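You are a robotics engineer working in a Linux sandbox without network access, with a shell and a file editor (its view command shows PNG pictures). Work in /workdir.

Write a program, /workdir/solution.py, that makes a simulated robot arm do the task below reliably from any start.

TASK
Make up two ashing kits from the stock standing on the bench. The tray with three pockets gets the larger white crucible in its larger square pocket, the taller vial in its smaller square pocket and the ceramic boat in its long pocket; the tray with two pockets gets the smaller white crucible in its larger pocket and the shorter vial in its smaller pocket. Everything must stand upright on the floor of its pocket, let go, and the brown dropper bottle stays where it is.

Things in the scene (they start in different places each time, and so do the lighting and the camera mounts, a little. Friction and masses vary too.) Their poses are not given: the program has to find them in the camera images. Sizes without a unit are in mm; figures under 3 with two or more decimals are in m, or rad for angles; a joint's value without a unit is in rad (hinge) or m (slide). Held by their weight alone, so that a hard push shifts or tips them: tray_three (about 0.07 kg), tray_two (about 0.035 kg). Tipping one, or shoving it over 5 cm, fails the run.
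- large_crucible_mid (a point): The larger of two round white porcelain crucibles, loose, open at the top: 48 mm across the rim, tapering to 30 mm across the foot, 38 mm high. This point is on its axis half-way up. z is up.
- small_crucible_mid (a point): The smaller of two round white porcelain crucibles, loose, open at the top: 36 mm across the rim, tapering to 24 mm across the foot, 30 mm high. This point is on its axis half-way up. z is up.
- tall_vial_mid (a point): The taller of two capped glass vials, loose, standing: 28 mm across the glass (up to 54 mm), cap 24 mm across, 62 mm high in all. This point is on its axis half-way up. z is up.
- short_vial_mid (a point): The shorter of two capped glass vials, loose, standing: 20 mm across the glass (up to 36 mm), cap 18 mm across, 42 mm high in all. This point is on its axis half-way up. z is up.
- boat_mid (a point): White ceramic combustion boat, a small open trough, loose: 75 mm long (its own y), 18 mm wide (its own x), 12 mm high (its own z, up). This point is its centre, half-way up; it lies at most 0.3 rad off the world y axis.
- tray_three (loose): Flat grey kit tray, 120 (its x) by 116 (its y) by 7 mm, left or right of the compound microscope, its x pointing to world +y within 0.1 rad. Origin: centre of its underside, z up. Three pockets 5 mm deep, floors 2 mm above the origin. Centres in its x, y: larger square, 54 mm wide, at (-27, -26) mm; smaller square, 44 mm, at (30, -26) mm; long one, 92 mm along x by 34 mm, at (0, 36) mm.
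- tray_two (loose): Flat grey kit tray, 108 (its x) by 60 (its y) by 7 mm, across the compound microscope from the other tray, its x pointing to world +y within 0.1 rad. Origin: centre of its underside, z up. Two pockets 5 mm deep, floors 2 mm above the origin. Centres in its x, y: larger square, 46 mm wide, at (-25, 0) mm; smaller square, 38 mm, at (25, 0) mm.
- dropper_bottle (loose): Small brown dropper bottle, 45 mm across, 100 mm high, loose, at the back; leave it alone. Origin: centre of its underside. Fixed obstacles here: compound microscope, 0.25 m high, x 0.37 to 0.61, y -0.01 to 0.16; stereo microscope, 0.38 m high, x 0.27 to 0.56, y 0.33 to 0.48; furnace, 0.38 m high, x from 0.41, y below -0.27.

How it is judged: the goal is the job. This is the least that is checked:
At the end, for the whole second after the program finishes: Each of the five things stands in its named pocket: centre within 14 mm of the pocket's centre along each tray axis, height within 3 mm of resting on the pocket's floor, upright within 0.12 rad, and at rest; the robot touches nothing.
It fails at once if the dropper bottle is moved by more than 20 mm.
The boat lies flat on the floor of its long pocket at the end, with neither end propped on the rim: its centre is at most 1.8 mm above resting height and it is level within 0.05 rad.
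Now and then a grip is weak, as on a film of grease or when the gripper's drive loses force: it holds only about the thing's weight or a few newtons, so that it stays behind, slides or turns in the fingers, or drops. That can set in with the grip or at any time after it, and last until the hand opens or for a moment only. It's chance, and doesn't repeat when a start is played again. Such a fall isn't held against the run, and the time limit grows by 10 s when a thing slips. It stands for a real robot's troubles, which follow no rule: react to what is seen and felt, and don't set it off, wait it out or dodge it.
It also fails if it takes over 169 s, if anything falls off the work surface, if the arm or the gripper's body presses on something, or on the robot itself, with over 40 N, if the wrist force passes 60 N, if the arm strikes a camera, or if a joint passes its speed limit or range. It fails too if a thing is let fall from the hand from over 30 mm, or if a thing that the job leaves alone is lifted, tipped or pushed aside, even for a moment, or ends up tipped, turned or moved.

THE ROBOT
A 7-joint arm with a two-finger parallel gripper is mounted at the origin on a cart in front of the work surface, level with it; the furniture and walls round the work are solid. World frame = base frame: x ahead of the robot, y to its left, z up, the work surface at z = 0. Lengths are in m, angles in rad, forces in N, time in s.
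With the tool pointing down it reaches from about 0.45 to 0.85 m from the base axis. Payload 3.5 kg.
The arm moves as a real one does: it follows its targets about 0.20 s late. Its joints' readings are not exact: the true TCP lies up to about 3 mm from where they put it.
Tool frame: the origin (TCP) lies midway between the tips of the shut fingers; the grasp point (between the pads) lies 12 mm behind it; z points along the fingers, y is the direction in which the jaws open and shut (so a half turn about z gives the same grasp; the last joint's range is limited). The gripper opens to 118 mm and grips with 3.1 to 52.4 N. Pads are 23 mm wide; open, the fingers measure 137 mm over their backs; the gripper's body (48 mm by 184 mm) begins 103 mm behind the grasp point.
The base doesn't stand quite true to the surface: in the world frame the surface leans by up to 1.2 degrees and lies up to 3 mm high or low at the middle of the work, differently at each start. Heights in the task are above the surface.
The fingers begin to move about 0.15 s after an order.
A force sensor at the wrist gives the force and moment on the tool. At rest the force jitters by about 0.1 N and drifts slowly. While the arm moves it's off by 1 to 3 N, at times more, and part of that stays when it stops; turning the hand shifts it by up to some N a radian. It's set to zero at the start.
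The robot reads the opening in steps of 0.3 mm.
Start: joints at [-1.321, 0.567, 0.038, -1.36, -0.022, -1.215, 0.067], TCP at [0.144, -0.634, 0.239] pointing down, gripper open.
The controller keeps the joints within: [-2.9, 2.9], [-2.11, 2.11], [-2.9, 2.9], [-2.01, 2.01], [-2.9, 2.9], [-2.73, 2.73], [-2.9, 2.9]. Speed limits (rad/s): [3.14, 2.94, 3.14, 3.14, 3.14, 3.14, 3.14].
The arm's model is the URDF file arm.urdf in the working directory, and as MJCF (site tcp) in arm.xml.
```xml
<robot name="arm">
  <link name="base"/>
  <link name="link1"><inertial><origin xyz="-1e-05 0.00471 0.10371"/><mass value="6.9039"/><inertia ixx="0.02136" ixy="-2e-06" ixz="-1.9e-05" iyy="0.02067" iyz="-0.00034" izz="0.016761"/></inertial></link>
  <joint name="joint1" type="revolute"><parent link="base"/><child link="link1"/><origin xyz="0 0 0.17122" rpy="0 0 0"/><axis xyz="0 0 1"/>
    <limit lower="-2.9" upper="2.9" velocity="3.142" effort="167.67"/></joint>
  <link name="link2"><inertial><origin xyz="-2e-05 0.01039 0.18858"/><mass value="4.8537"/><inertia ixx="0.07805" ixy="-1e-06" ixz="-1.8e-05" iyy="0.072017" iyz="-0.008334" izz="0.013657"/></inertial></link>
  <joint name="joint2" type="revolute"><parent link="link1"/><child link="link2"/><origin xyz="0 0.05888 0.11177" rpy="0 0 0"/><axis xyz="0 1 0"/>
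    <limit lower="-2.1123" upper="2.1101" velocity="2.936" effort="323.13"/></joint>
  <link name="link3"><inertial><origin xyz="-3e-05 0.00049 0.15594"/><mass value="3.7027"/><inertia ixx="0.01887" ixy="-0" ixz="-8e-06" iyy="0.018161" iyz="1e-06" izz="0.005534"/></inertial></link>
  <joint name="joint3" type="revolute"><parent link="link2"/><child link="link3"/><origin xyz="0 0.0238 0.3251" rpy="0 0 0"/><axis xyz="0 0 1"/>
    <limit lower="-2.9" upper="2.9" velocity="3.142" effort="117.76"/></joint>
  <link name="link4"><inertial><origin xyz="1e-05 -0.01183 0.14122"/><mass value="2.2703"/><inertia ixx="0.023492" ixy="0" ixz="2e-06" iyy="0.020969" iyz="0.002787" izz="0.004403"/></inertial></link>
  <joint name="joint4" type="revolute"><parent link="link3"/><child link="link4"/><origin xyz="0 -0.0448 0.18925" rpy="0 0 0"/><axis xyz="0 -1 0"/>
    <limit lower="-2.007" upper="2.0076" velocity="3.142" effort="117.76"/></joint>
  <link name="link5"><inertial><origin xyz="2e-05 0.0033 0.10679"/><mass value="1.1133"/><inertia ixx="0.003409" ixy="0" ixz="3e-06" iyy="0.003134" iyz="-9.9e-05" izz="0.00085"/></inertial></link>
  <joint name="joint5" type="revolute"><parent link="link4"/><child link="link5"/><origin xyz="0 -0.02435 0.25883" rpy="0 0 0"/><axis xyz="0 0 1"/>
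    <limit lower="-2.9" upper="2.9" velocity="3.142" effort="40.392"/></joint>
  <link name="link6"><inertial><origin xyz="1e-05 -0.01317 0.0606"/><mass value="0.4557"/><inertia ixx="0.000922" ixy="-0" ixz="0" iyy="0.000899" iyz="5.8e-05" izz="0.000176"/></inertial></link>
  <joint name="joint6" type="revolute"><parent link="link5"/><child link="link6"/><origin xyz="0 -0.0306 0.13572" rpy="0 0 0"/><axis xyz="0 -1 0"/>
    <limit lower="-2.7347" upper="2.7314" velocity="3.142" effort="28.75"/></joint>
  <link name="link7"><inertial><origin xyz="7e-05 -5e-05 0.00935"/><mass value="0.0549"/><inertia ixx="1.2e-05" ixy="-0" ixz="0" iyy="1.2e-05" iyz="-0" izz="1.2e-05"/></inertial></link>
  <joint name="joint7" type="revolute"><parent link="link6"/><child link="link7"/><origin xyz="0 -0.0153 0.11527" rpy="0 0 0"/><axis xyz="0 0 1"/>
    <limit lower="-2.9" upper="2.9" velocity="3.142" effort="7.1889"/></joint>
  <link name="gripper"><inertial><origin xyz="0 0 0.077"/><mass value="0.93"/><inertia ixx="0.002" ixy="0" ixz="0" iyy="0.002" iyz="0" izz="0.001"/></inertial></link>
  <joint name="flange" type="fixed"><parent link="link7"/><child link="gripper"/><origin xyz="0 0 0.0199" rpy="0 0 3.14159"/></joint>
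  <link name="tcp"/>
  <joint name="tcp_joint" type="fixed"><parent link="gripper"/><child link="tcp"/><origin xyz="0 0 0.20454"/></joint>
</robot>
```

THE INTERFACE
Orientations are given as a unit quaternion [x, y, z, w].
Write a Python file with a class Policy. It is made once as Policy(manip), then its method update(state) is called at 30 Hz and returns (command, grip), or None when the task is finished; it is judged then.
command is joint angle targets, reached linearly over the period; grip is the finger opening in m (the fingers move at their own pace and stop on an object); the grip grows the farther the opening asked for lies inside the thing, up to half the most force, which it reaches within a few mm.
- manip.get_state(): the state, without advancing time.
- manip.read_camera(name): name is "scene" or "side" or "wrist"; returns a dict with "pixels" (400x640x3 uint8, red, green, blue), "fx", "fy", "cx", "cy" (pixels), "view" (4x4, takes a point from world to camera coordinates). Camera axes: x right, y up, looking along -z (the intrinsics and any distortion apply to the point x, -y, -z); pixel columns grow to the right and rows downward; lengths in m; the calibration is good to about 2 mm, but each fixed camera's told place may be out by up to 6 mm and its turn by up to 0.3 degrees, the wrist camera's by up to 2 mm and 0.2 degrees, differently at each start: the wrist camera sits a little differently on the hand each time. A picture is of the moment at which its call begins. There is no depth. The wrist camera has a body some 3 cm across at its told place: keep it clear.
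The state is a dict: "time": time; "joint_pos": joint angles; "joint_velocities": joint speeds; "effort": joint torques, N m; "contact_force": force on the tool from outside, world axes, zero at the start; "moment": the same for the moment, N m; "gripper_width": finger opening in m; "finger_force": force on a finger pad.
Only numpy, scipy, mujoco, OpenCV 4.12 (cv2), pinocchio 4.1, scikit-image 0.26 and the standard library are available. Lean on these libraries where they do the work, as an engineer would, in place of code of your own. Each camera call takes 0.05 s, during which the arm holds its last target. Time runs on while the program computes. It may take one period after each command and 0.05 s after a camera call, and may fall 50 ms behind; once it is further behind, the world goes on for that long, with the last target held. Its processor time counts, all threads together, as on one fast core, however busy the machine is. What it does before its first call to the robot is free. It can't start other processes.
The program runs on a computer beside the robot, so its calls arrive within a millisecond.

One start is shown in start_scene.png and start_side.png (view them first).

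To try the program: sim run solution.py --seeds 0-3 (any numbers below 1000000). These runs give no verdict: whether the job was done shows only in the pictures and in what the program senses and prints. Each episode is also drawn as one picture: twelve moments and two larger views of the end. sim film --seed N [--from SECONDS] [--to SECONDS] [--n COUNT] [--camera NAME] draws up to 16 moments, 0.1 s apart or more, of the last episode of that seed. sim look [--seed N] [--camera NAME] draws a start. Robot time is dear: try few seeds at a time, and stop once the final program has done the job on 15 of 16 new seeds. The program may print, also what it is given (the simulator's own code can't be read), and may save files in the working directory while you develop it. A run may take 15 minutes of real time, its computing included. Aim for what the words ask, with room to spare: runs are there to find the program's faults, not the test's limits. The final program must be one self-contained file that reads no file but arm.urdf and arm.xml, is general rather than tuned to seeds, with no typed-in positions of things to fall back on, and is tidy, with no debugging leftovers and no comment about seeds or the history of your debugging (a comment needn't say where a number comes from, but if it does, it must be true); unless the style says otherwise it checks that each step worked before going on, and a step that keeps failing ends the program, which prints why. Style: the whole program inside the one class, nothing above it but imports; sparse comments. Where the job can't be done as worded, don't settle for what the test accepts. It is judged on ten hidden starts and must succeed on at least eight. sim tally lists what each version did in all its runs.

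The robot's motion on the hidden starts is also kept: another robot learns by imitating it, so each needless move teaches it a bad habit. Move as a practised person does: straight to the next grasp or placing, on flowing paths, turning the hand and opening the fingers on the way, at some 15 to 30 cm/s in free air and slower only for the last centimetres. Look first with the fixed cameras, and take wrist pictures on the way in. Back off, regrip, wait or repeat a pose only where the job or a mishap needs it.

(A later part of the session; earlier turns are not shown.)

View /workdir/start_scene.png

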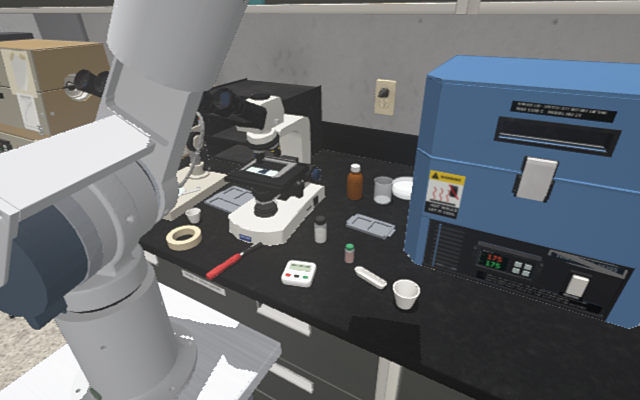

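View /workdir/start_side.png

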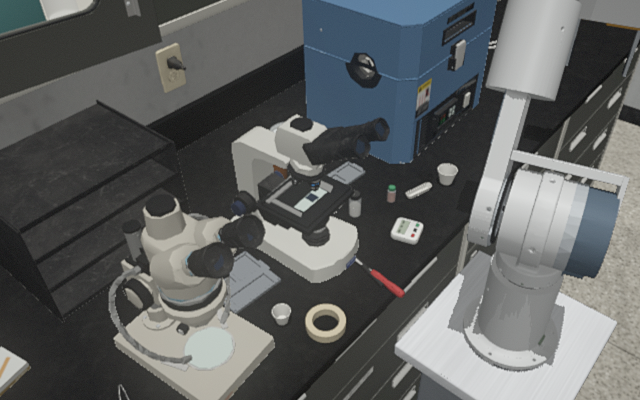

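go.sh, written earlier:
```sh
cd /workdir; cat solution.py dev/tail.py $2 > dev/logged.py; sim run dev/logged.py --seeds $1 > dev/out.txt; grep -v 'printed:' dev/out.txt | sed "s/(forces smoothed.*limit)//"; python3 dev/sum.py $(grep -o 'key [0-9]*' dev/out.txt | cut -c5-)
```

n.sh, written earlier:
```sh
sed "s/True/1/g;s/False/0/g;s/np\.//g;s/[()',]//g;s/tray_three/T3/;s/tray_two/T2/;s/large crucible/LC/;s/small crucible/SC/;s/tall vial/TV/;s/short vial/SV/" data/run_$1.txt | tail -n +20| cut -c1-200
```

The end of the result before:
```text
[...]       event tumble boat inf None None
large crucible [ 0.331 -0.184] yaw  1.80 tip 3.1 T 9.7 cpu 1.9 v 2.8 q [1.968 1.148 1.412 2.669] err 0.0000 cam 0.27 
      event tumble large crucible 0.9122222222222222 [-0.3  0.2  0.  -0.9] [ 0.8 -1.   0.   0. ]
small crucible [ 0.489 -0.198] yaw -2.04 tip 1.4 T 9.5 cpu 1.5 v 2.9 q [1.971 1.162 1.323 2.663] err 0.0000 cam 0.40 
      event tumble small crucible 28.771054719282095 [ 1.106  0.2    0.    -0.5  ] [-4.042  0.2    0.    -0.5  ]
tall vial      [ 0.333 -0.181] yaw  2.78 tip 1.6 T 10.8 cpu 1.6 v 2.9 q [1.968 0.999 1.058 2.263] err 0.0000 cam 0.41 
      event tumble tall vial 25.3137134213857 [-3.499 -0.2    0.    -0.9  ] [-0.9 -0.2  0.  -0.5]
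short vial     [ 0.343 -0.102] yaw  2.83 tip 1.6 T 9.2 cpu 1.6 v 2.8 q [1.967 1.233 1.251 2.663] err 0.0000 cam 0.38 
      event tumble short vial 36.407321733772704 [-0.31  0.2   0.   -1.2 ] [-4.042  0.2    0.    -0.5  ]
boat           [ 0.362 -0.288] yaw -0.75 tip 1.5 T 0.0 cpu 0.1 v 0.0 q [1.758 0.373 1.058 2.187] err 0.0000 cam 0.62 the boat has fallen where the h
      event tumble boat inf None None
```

```bash
cd /workdir && cat -n solution.py | sed -n 1,440p
```

```bash
cd /workdir && cat -n solution.py | sed -n 441,900p
```

```bash
cd /workdir && cat dev/go.sh dev/tail.py dev/sum.py dev/ed.py dev/n.sh; sim tally
```

```text
     1	import contextlib
     2	import functools
     3	import itertools
     4	from types import SimpleNamespace
     5	
     6	import cv2
     7	import mujoco
     8	import numpy as np
     9	from scipy.interpolate import BSpline, interp1d
    10	from scipy.ndimage import gaussian_filter1d, maximum_filter
    11	from scipy.optimize import minimize
    12	from scipy.spatial.transform import Rotation
    13	from scipy.special import expit
    14	
    15	
    16	class Policy:
    17	    """Makes up two ashing kits.
    18	
    19	    A Kalman filter fits the things' outlines to the pictures and tracks the bench plane and
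    20	    the camera mounts with them. A hand pose is (x, y, z, yaw, lean, roll, joint 3): lean is
    21	    about the jaw axis, and joint 3 swings the elbow out to reach close to the base.
    22	    """
    23	
    24	    DT = 1 / 30
    25	    CAMERAS = ("scene", "side", "wrist")
    26	    POCKET_FLOOR = 0.002
    27	    FINGER_GAP = 0.0105  # each side of an item on the way in
    28	    FRICTION = np.array([3, 3, 6, 4, 2.5, 2.5, 1]) / 1000  # rad by which each joint trails its target when moving
    29	    ROOM = 0.025  # clearance sought round the arm
    30	    # Boxes (low corner, high corner, rounding) above the bench.
    31	    FIXED = np.array([
    32	        [0.37, -0.01, -1, 0.61, 0.16, 0.25, 0],  # compound microscope
    33	        [0.34, 0.01, 0.25, 0.49, 0.115, 0.335, 0],  # its head, which stands above that box
    34	        [0.275, 0.01, 0.28, 0.35, 0.115, 0.375, 0],  # its eyepieces
    35	        [0.27, 0.33, -1, 0.56, 0.48, 0.38, 0],  # stereo microscope
    36	        [0.41, -0.9, -1, 0.9, -0.27, 0.38, 0],  # furnace
    37	        [0.66, -0.9, 0.30, 1.0, 0.9, 2.0, 0],  # wall cabinets, continued downward to leave room for rising
    38	        [0.62, 0.19, 0.45, 1.0, 0.9, 2.0, 0],  # a cabinet door that stands proud
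    39	    ])
    40	    # Obstacles that only the gripper's body and the arm must keep off: bench level, and the robot's own column.
    41	    BELOW = np.array([[-1, -1, -1, 1, 1, -0.01, 0], [0, 0, -1, 0, 0, 0.42, 0.16]])
    42	    OPEN_SPOT = FIXED[4, [0, 4]] - [0.11, 0.14]  # bare bench before the furnace, for standing a fallen item up
    43	
    44	    def __init__(self, manip):
    45	        cv2.setNumThreads(1)
    46	        self.manip = manip
    47	        self.model = mujoco.MjModel.from_xml_path("arm.xml")
    48	        self.data = mujoco.MjData(self.model)
    49	        three, two = self.make_tray("tray_three", 0.120, 0.116), self.make_tray("tray_two", 0.108, 0.060)
    50	        self.trays = [three, two]
    51	        self.items = [
    52	            self.make_item("large crucible", [(0, 15), (38, 24)], (38, 21), three, (-27, -26, 54)),
    53	            self.make_item("small crucible", [(0, 12), (30, 18)], (30, 14), two, (-25, 0, 46)),
    54	            self.make_item("tall vial", [(0, 14), (54, 14), (62, 12)], (42, 26), three, (30, -26, 44)),
    55	            self.make_item("short vial", [(0, 10), (36, 10), (42, 9)], (27, 12), two, (25, 0, 38)),
    56	            self.make_item("boat", [(0, 8), (12, 9)], (9, 4.5), three, (0, 36, 34), straight=57),
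    57	        ]
    58	        # Filter state: bench height and slopes, six mount errors per camera, then for each thing
    59	        # its centre, its yaw and how many pixels too large it looks.
    60	        sigma = [0.003, 0.012, 0.012] + 2 * ([0.0035] * 3 + [0.003] * 3) + [0.0011] * 3 + [0.002] * 3
    61	        for thing in self.trays + self.items:
    62	            thing.slot = np.arange(5) + len(sigma)
    63	            sigma += [0] * 5
    64	        self.mean, self.cov = np.zeros(len(sigma)), np.diag(np.square(sigma))
    65	        self.held = self.joints = None
    66	        # Spheres (x, y, z, radius) that stand for the gripper, the wrist hub and the forearm.
    67	        self.hand = np.array([(x, y, z, 0) for x in (-0.024, 0.024) for y in np.linspace(-0.092, 0.092, 7)
    68	                              for z in (-0.115, -0.195)]
    69	                             + [(0, 0, z, 0.024) for z in (-0.22, -0.26, -0.30)] + [(0.069, -0.020, -0.184, 0.02)])
    70	        self.hub = np.array([(0.028 * np.cos(a), y, 0.028 * np.sin(a), 0.007)
    71	                             for a in np.arange(6) * np.pi / 3 for y in (-0.028, 0.033, 0.093)])
    72	        self.forearm = np.array([(0, 0, 0.09, 0.03), (0, 0, 0.04, 0.045), (0, 0, 0, 0.045), (0, 0, -0.05, 0.045),
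    73	                                 (0, 0, -0.11, 0.05)])
    74	        self.job = self.run()
    75	
    76	    def update(self, state):
    77	        self.state, before = state, self.joints
    78	        try:
    79	            next(self.job)
    80	        except StopIteration:
    81	            return None
    82	        except RuntimeError as trouble:
    83	            print(f"Stopped: {trouble}")
    84	            return None
    85	        speed = 0 if before is None else (self.joints - before) / self.DT
    86	        return self.joints + self.FRICTION * np.tanh(speed / 0.1), self.opening
    87	
    88	    @staticmethod
    89	    def make_tray(name, length, width):
    90	        points = np.array(list(itertools.product((-0.5, 0.5), repeat=3))) * [length, width, 0.007]
    91	        return SimpleNamespace(name=name, kind="tray", points=points, height=0.007, tip=0)
    92	
    93	    @staticmethod
    94	    def make_item(name, profile, grip, tray, pocket, straight=0):
    95	        """All in mm: profile (height, radius), grip (height of the pinch, of the fingertips),
    96	        pocket (x, y, width), and the straight length between the boat's round ends."""
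    97	        profile, grip, pocket = (np.array(a) / 1000 for a in (profile, grip, pocket))
    98	        angle, height = (np.arange(32) + 0.5) * np.pi / 16, profile[-1, 0]
    99	        points = np.vstack([np.c_[r * np.cos(angle), r * np.sin(angle) + np.sign(np.sin(angle)) * straight / 2000,
   100	                                  np.full(32, z - height / 2)] for z, r in profile])
   101	        top = np.r_[points[-32:], points[-32:-31]]
   102	        run = np.r_[0, np.cumsum(np.linalg.norm(np.diff(top, axis=0), axis=1))]
   103	        rim = interp1d(run, top, axis=0)(np.linspace(0, run[-1], 48, endpoint=False))
   104	        kind, taper = name.split()[-1], np.arctan((profile[1, 1] - profile[0, 1]) / profile[1, 0])
   105	        # The angles about its y axis at which it can come to rest: upright, on its side, upside down.
   106	        tips = [0, np.pi / 2 - taper] + [np.pi] * (kind != "vial")
   107	        return SimpleNamespace(name=name, kind=kind, points=points, rim=rim, height=height, width=2 * profile[1, 1],
   108	                               pinch=grip[0], fingertips=grip[1], tray=tray, pocket=pocket[:2],
   109	                               play=pocket[2] / 2 - profile[0, 1], rests=tips, tip=0, support=0,
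   110	                               status="stock", options=None, tries=0)
   111	
   112	    # ---- Where things are
   113	
   114	    def bench_height(self, p):
   115	        return self.mean[0] + self.mean[1] * (p[..., 0] - 0.45) + self.mean[2] * p[..., 1]
   116	
   117	    def bench_turn(self, yaw, tip=0.0):
   118	        a, b = self.mean[1:3]
   119	        return np.array([[1, 0, -a], [0, 1, -b], [a, b, 1]]) @ Rotation.from_euler("ZY", [yaw, tip]).as_matrix()
   120	
   121	    def centre(self, thing):
   122	        return self.mean[thing.slot[:3]]
   123	
   124	    def yaw(self, thing):
   125	        return self.mean[thing.slot[3]]
   126	
   127	    def attitude(self, thing):
   128	        return self.bench_turn(self.yaw(thing), thing.tip)
   129	
   130	    def seat(self, item):
   131	        """Where the item's centre is when it stands in its pocket."""
   132	        above = self.POCKET_FLOOR + (item.height - item.tray.height) / 2
   133	        return self.centre(item.tray) + self.attitude(item.tray) @ np.r_[item.pocket, above]
   134	
   135	    def others(self, item):
   136	        return [other for other in self.items if other is not item and other.status != "lost"]
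   137	
   138	    def on_tray(self, points):
   139	        return np.any([np.all(np.abs((points - self.centre(t)) @ self.attitude(t))[..., :2] < t.points[-1, :2], -1)
   140	                       for t in self.trays], 0)
   141	
   142	    def introduce(self, thing, xy, yaw, spread, support=0.0, tip=0.0):
   143	        """Starts a thing's estimate afresh, resting `support` above the bench."""
   144	        thing.tip, thing.support, thing.options = tip, support, None
   145	        link = np.eye(len(self.mean))
   146	        link[thing.slot] = 0
   147	        link[thing.slot[2], :3] = 1, xy[0] - 0.45, xy[1]
   148	        self.mean, self.cov = link @ self.mean, link @ self.cov @ link.T
   149	        self.mean[thing.slot] += *xy[:2], support - (thing.points @ [-np.sin(tip), 0, np.cos(tip)]).min(), yaw, 0
   150	        self.cov[thing.slot, thing.slot] += np.square([spread, spread, 0.001 + support / 2, 0.1, 0.3])
   151	
   152	    # ---- Pictures
   153	
   154	    def picture(self, name):
   155	        state = self.manip.get_state()
   156	        cam = SimpleNamespace(name=name, **self.manip.read_camera(name))
   157	        cam.slot = 3 + 6 * self.CAMERAS.index(name) + np.arange(6)
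   158	        cam.grey = cv2.cvtColor(cam.pixels, cv2.COLOR_RGB2GRAY).astype(np.float32)
   159	        cam.eye = np.linalg.inv(cam.view)[:3, 3]
   160	        cam.hidden, cam.fingers, cam.trays = np.zeros((3, *cam.grey.shape), np.uint8)
   161	        if name == "wrist":
   162	            self.mask_hand(cam, state)
   163	        return cam
   164	
   165	    def mask_hand(self, cam, state):
   166	        cam.tcp, cam.axes = (a[0, -1] for a in self.forward(state["joint_pos"][None]))
   167	
   168	        def cover(mask, points):
   169	            hull = cv2.convexHull(self.project(cam, cam.tcp + np.array(points) @ cam.axes.T).astype(np.int32))
   170	            cv2.fillConvexPoly(mask, hull, 1)
   171	
   172	        for side in (-1, 1):
   173	            cover(cam.fingers, [(x, side * (state["gripper_width"] / 2 + y), z) for x in (-0.01, 0.01)
   174	                                for y, z in ((0, 0), (0.008, 0), (0, -0.11), (0.017, -0.11))])
   175	        cover(cam.fingers, list(itertools.product((-0.024, 0.024), (-0.092, 0.092), (-0.113, -0.15))))
   176	        cam.hidden = cam.fingers.copy()
   177	        for tray in self.trays:
   178	            corners = self.centre(tray) + tray.points @ self.attitude(tray).T
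   179	            if self.to_camera(cam, corners)[:, 2].max() < -0.1:
   180	                cover(cam.trays, (corners - cam.tcp) @ cam.axes)
   181	        if self.held:
   182	            cover(cam.hidden, self.held.offset + self.held.points @ self.held.turn.T)
   183	        cam.hidden = cv2.dilate(cam.hidden, np.ones((11, 11), np.uint8))
   184	
   185	    def to_camera(self, cam, points):
   186	        error = self.mean[cam.slot]
   187	        turn = cv2.Rodrigues(error[3:])[0]
   188	        return points @ (turn @ cam.view[:3, :3]).T + turn @ cam.view[:3, 3] + error[:3]
   189	
   190	    def project(self, cam, points):
   191	        p = self.to_camera(cam, points)
   192	        return p[..., :2] / np.maximum(-p[..., 2:], 0.01) * [cam.fx, -cam.fy] + [cam.cx, cam.cy]
   193	
   194	    @staticmethod
   195	    def sample(image, uv, outside=0):
   196	        uv = uv.astype(np.float32)
   197	        return cv2.remap(image, uv, None, cv2.INTER_LINEAR, borderValue=outside)
   198	
   199	    def outline(self, cam, thing, centre, attitude, count=48):
   200	        """Points along the silhouette, as offsets from the centre, and their outward image normals."""
   201	        uv = self.project(cam, centre + thing.points @ attitude.T)
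   202	        hull = cv2.convexHull(uv.astype(np.float32), returnPoints=False)[:, 0]
   203	        hull = np.append(hull, hull[0])
   204	        edge = np.diff(uv[hull], axis=0)
   205	        length = np.hypot(*edge.T) + 1e-9
   206	        run = np.cumsum(length)
   207	        at = (np.arange(count) + 0.5) / count * run[-1]
   208	        i = np.searchsorted(run, at)
   209	        share = ((run[i] - at) / length[i])[:, None]
   210	        points = thing.points[hull[i]] * share + thing.points[hull[i + 1]] * (1 - share)
   211	        normals = edge[i, ::-1] * [1, -1] / length[i, None]
   212	        keep = np.ones(count, bool)
   213	        if thing.kind == "tray":  # the handles in the middle of its ends are not in the model
   214	            keep = np.abs(points[:, 1]) > 0.022
   215	        return points[keep] @ attitude.T, normals[keep]
   216	
   217	    def in_sight(self, cam, points):
   218	        """Whether the wrist camera sees each point past the fixed obstacles."""
   219	        if cam.name != "wrist":
   220	            return np.ones(len(points), bool)
   221	        ray = (points - cam.eye)[:, None] + 1e-9
   222	        a, b = (self.FIXED[:, :3] - cam.eye) / ray, (self.FIXED[:, 3:6] - cam.eye) / ray
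   223	        enter, leave = np.minimum(a, b).max(2), np.maximum(a, b).min(2)
   224	        return ~np.any((enter < leave) & (leave > 0) & (enter < 0.95), axis=1)
   225	
   226	    def contrast(self, cam, thing, inside, outside, uv):
   227	        """Log brightness step. Against the bench a thing is brighter; against a tray an item is faint either way."""
   228	        step = np.log((inside + 5) / (outside + 5))
   229	        if thing.kind == "tray" or thing.status == "stock" and not thing.support:
   230	            return step
   231	        return np.where(self.sample(cam.trays, uv), 2 * np.abs(step), step)
   232	
   233	    def match(self, cam, thing, centres, attitude, reach=1.3):
   234	        """For each of some nearby centres, how well the outline parts bright from dark (0 to 1)."""
   235	        middle = centres.mean(0)
   236	        offsets, normals = self.outline(cam, thing, middle, attitude, 32)
   237	        shape = self.project(cam, middle + offsets) - self.project(cam, middle)
   238	        uv = self.project(cam, centres)[:, None] + shape
   239	        inside, outside = (self.sample(cam.grey, uv + k * normals) for k in (-reach, reach))
   240	        visible = (self.sample(cam.hidden, uv, 1) == 0) & self.in_sight(cam, middle + offsets)
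   241	        step = np.clip(self.contrast(cam, thing, inside, outside, uv) / 0.6, -0.3, 1) * visible
   242	        return step.sum(1) / np.maximum(visible.sum(1), 0.6 * len(normals))
   243	
   244	    def find_edges(self, cam, thing, uv, normals, reach):
   245	        """Distance along each normal to the strongest bright-to-dark step, and whether there is one."""
   246	        steps = np.arange(-reach - 2, reach + 2.1, 0.5)
   247	        line = uv[:, None] + steps[:, None] * normals[:, None]
   248	        value = self.sample(cam.grey, line)
   249	        contrast = self.contrast(cam, thing, value[:, 2:-6], value[:, 6:-2], line[:, 4:-4])
   250	        best = (contrast - 0.03 * np.abs(steps[4:-4])).argmax(1)
   251	        rows = np.arange(len(uv))
   252	        window = best[:, None] + np.arange(1, 7)
   253	        drop = value[rows[:, None], window] - value[rows[:, None], window + 1]
   254	        drop = np.maximum(drop * np.sign(drop.sum(1, keepdims=True)), 1e-3)
   255	        shift = (drop * (steps[window] + 0.25)).sum(1) / drop.sum(1)
   256	        return shift, contrast[rows, best] > 0.3, self.sample(cam.hidden, line[:, 4:-4], 1).max(1) == 0
   257	
   258	    def measure(self, cam, thing, start=None):
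   259	        """Fits the thing's outline to one picture; a good fit updates the filter."""
   260	        slot, prior, wrist = thing.slot, self.mean.copy(), cam.name == "wrist"
   261	        centre, attitude = self.centre(thing), self.attitude(thing)
   262	        depth = -self.to_camera(cam, centre)[2]
   263	        if depth < 0.1 or np.any(np.abs(self.project(cam, centre) - [320, 200]) > [320, 200]):
   264	            return False
   265	        doubt = np.sqrt(self.cov[slot[:2], slot[:2]].max())
   266	        if start is None:
   267	            span = np.clip(3 * doubt, 0.005, 0.03)
   268	            centres = centre + np.mgrid[-span:span:15j, -span:span:15j, 0:1].reshape(3, -1).T
   269	            score = self.match(cam, thing, centres, attitude, max(1.3, span / 7 * cam.fx / depth))
   270	            start = centres[(score - 0.1 * np.linalg.norm(centres - centre, axis=1) / span).argmax()]
   271	        self.mean[slot[:2]] = start[:2]
   272	        cov = self.cov.copy()
   273	        cov[slot[:4], slot[:4]] += np.square([0.0005, 0.0005, 0.0001, 0.005])
   274	        for reach, scale in ((4, 2.0), (3, 1.0), (3, 0.6), (3, 0.6)):
   275	            centre, attitude = self.centre(thing), self.attitude(thing)
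   276	            offsets, normals = self.outline(cam, thing, centre, attitude)
   277	            uv, slack = self.project(cam, centre + offsets), np.zeros(len(offsets))
   278	            if thing.kind == "tray":  # a side wall may look like tray or like bench: aim half-way up it
   279	                offsets = offsets - np.outer(np.minimum(offsets @ attitude[:, 2], 0), attitude[:, 2])
   280	                uv, foot = self.project(cam, centre + offsets), uv
   281	                slack = np.abs(((uv - foot) * normals).sum(1))
   282	            shift, found, visible = self.find_edges(cam, thing, uv, normals, reach)
   283	            visible &= self.in_sight(cam, centre + offsets)
   284	            found &= visible
   285	            if found.sum() < 12:
   286	                self.mean = prior
   287	                return False
   288	            offsets, error, slack = offsets[found], shift[found] - self.mean[slot[4]], slack[found]
   289	            p = self.to_camera(cam, centre + offsets)
   290	            flat = normals[found] * [cam.fx, -cam.fy] / -p[:, 2:]
   291	            by_camera = np.c_[flat, (flat * p[:, :2]).sum(1) / -p[:, 2]]
   292	            by_world = by_camera @ cam.view[:3, :3]
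   293	            jac = np.zeros((len(p), len(prior)))
   294	            jac[:, cam.slot] = np.c_[by_camera, np.cross(p, by_camera)]
   295	            jac[:, slot] = np.c_[by_world, np.cross(offsets, by_world)[:, 2], np.ones(len(p))]
   296	            noise = np.diag((0.5 + 3 * slack) ** 2 * (1 + (error / (scale + slack)) ** 2) ** 2)
   297	            noise += 0.0006 ** 2 * by_world @ by_world.T
   298	            gain = np.linalg.solve(jac @ cov @ jac.T + noise, jac @ cov).T
   299	            self.mean = prior + gain @ (error + jac @ (self.mean - prior))
   300	        share, enough = (0.4, 0.6) if not wrist else (0.6, 0.45 if doubt < 0.004 else 0.7)
   301	        if (np.abs(error) < 1 + slack).sum() < share * max(visible.sum(), enough * len(visible)):
   302	            self.mean = prior
   303	            return False
   304	        self.cov = cov - gain @ jac @ cov
   305	        self.cov = (self.cov + self.cov.T) / 2
   306	        return True
   307	
   308	    def rim_match(self, cam, item, centres, attitudes):
   309	        """How clearly the item's rim or cap shows at each pose, on any background, and how much is in view."""
   310	        rim = centres[:, None] + item.rim @ attitudes.transpose(0, 2, 1)
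   311	        uv = self.project(cam, rim)
   312	        normals = (np.roll(uv, 1, 1) - np.roll(uv, -1, 1))[..., ::-1] * [1, -1]
   313	        normals /= np.linalg.norm(normals, axis=2, keepdims=True) + 1e-9
   314	        normals *= np.sign((normals * (uv - uv.mean(1, keepdims=True))).sum(2, keepdims=True))
   315	        inside, outside = (np.log(self.sample(cam.pixels, uv + k * normals) + 8.0) for k in (-1.3, 1.3))
   316	        step = inside - outside
   317	        if item.name == "short vial":  # green cap
   318	            step = step[..., 1] - step[..., 0]
   319	        elif item.name == "tall vial":  # black cap
   320	            step = np.abs(step[..., 0]) if item is self.held else -step[..., 0]
   321	        else:
   322	            step = step[..., 0]
   323	        visible = (self.sample(cam.fingers, uv, 1) == 0) & self.in_sight(cam, rim[len(rim) // 2])
   324	        seen = visible.sum(1)
   325	        return (np.tanh(step / 0.2) * visible).sum(1) / np.maximum(seen, 12), seen / len(item.rim)
   326	
   327	    def score_map(self, cam, thing, grid, allowed, attitudes, reach=1.3):
   328	        """Best match, and the attitude that gives it, for a thing resting at each grid point."""
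   329	        score, choice = np.zeros(allowed.shape), np.zeros(allowed.shape, int)
   330	        rows, cols = np.nonzero(allowed)
   331	        cell = rows // 32 * 100 + cols // 32
   332	        for key in np.flatnonzero(np.bincount(cell) > 5):
   333	            at = rows[cell == key], cols[cell == key]
   334	            each = np.array([self.match(cam, thing, grid[at] - [0, 0, (thing.points @ a[2]).min()], a, reach)
   335	                             for a in attitudes])
   336	            score[at], choice[at] = each.max(0), each.argmax(0)
   337	        return score, choice
   338	
   339	    def bench_grid(self, step, margin):
   340	        """Grid over the reachable bench, and which points are `margin` clear of the fixed obstacles."""
   341	        grid = np.stack(np.meshgrid(np.arange(0.22, 0.66, step), np.arange(-0.48, 0.33, step), [0.0],
   342	                                    indexing="ij"), -1)[:, :, 0]
   343	        free = np.ones(grid.shape[:2], bool)
   344	        for box in self.FIXED[self.FIXED[:, 2] < 0]:
   345	            free &= np.any((grid[..., :2] < box[:2] - margin) | (grid[..., :2] > box[3:5] + margin), axis=2)
   346	        grid[..., 2] = self.bench_height(grid)
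   347	        return grid, free
   348	
   349	    def small_bright(self, cam, points):
   350	        """Whether each point is seen on a bright patch no wider than the largest item."""
   351	        floor = cv2.morphologyEx(cam.grey, cv2.MORPH_OPEN, np.ones((2 * [71 if cam.name == "wrist" else 33]), np.uint8))
   352	        return self.sample(cam.grey / (floor + 5), self.project(cam, points)) > 1.5
   353	
   354	    def is_green(self, cam, points):
   355	        pixels = self.sample(cam.pixels, self.project(cam, points)).astype(float)
   356	        return pixels[..., 1] > 1.25 * pixels[..., 0] + 8
   357	
   358	    def survey(self):
   359	        """Finds the trays and the items with the two fixed cameras."""
   360	        cams = [self.picture("scene"), self.picture("side")]
   361	        grid, free = self.bench_grid(0.005, 0.04)
   362	        free &= grid[..., 0] > self.FIXED[0, 0] + 0.04
   363	        yaws = np.pi / 2 + np.array([-0.06, 0.06])
   364	        maps = {t.name: [self.score_map(c, t, grid, free, [self.bench_turn(y) for y in yaws], 2) for c in cams]
   365	                for t in self.trays}
   366	        left = grid[..., 1] > self.FIXED[0, 1]
   367	        total = {name: sum(maximum_filter(s, 5) + 0.1 * s for s, _ in pair) for name, pair in maps.items()}
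   368	        sides = max(([left, ~left], [~left, left]),
   369	                    key=lambda sides: sum(total[t.name][s].max() for t, s in zip(self.trays, sides)))
   370	        found = [(t, grid, maps[t.name], yaws, np.unravel_index((total[t.name] * s).argmax(), s.shape))
   371	                 for t, s in zip(self.trays, sides)]
   372	
   373	        grid, free = self.bench_grid(0.003, 0.01)
   374	        allowed = [free & self.small_bright(c, grid + [0, 0, 0.012]) for c in cams]
   375	        options = []
   376	        for item in self.items:
   377	            yaws = np.array([-0.22, 0, 0.22] if item.kind == "boat" else [0])
   378	            pair = [self.score_map(c, item, grid, a, [self.bench_turn(y) for y in yaws]) for c, a in zip(cams, allowed)]
   379	            for cam, (score, _) in zip(cams, pair):
   380	                score[self.is_green(cam, grid + [0, 0, item.height - 0.002]) != (item.name == "short vial")] *= 0.5
   381	            options.append((sum(maximum_filter(s, 9) + 0.1 * s for s, _ in pair), item, pair, yaws))
   382	        while options:
   383	            total, item, pair, yaws = options.pop(int(np.argmax([o[0].max() for o in options])))
   384	            at = np.unravel_index(total.argmax(), total.shape)
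   385	            self.note(item.name, round(total[at], 2), grid[at], [round(o[0][at],2) for o in options])
   386	            if total[at] < 0.9:
   387	                raise RuntimeError(f"the {item.name} is not to be seen on the bench")
   388	            found.insert(0, (item, grid, pair, yaws, at))
   389	            for other in options:
   390	                other[0][np.linalg.norm(grid - grid[at], axis=2) < 0.05] = 0
   391	
   392	        for thing, grid, pair, yaws, at in found[::-1]:
   393	            near = np.linalg.norm(grid - grid[at], axis=2) < 0.025
   394	            peaks = [np.unravel_index((s * near).argmax(), s.shape) for s, _ in pair]
   395	            best = int(np.argmax([s[p] for (s, _), p in zip(pair, peaks)]))
   396	            self.introduce(thing, grid[at], yaws[pair[best][1][peaks[best]]], 0.03)
   397	            for i in (best, 1 - best):
   398	                drop = cams[i].eye - grid[peaks[i]]
   399	                self.note(thing.name, i, round(pair[i][0][peaks[i]],2), self.measure(cams[i], thing, grid[peaks[i]] + drop * self.bench_height(grid[at]) / drop[2]))
   400	
   401	    def note(self, *a):
   402	        pass
   403	
   404	    # ---- Kinematics and clearance
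   405	
   406	    def forward(self, joints):
   407	        """Origins and axes of the seven links and of the TCP, for each row of joint angles."""
   408	        origins, axes = np.empty((len(joints), 8, 3)), np.empty((len(joints), 8, 9))
   409	        for i, q in enumerate(joints):
   410	            self.data.qpos = q
   411	            mujoco.mj_kinematics(self.model, self.data)
   412	            origins[i], axes[i] = self.data.xpos[1:], self.data.xmat[1:]
   413	            origins[i, -1] = self.data.site_xpos[0]
   414	        return origins, axes.reshape(-1, 8, 3, 3)
   415	
   416	    def hand_axes(self, poses):
   417	        upright = Rotation.from_euler("ZYX", poses[..., 3:6].reshape(-1, 3) + [0, 0, np.pi]).as_matrix()
   418	        return (self.bench_turn(0) @ upright).reshape(*poses.shape[:-1], 3, 3)
   419	
   420	    def inverse(self, poses, guess=None, give=0.0):
   421	        """Joint angles and link frames for each pose. With `give`, the elbow swings out as joint 4 nears its limit."""
   422	        wanted = self.hand_axes(poses)
   423	        if guess is None:
   424	            wrist = poses[:, :3] - 0.34 * wanted[..., 2]
   425	            bearing, swing = np.arctan2(wrist[:, 1], wrist[:, 0]), poses[:, 6]
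   426	            guess = np.outer(swing, [-0.7, -0.15, 1, 0, -0.8, 0, 0.6]) + [0, 0.6, 0, -1.8, 0, -0.8, 0]
   427	            guess[:, 0] += bearing
   428	            guess[:, 6] += bearing - poses[:, 3]
   429	        q = guess.copy()
   430	        origins, axes = np.empty((len(q), 8, 3)), np.empty((len(q), 8, 3, 3))
   431	        left = np.arange(len(q))
   432	        for _ in range(10):
   433	            origins[left], axes[left] = self.forward(q[left])
   434	            turn = Rotation.from_matrix(wanted[left] @ axes[left, -1].transpose(0, 2, 1)).as_rotvec()
   435	            bend = (-q[left, 3] - 1.98) / 0.006
   436	            error = np.c_[poses[left, :3] - origins[left, -1], turn,
   437	                          poses[left, 6] - q[left, 2] - give * np.logaddexp(0, bend)]
   438	            far = np.abs(error).max(1) > 2e-5
   439	            left, error, bend = left[far], error[far], bend[far]
   440	            if not len(left):
```

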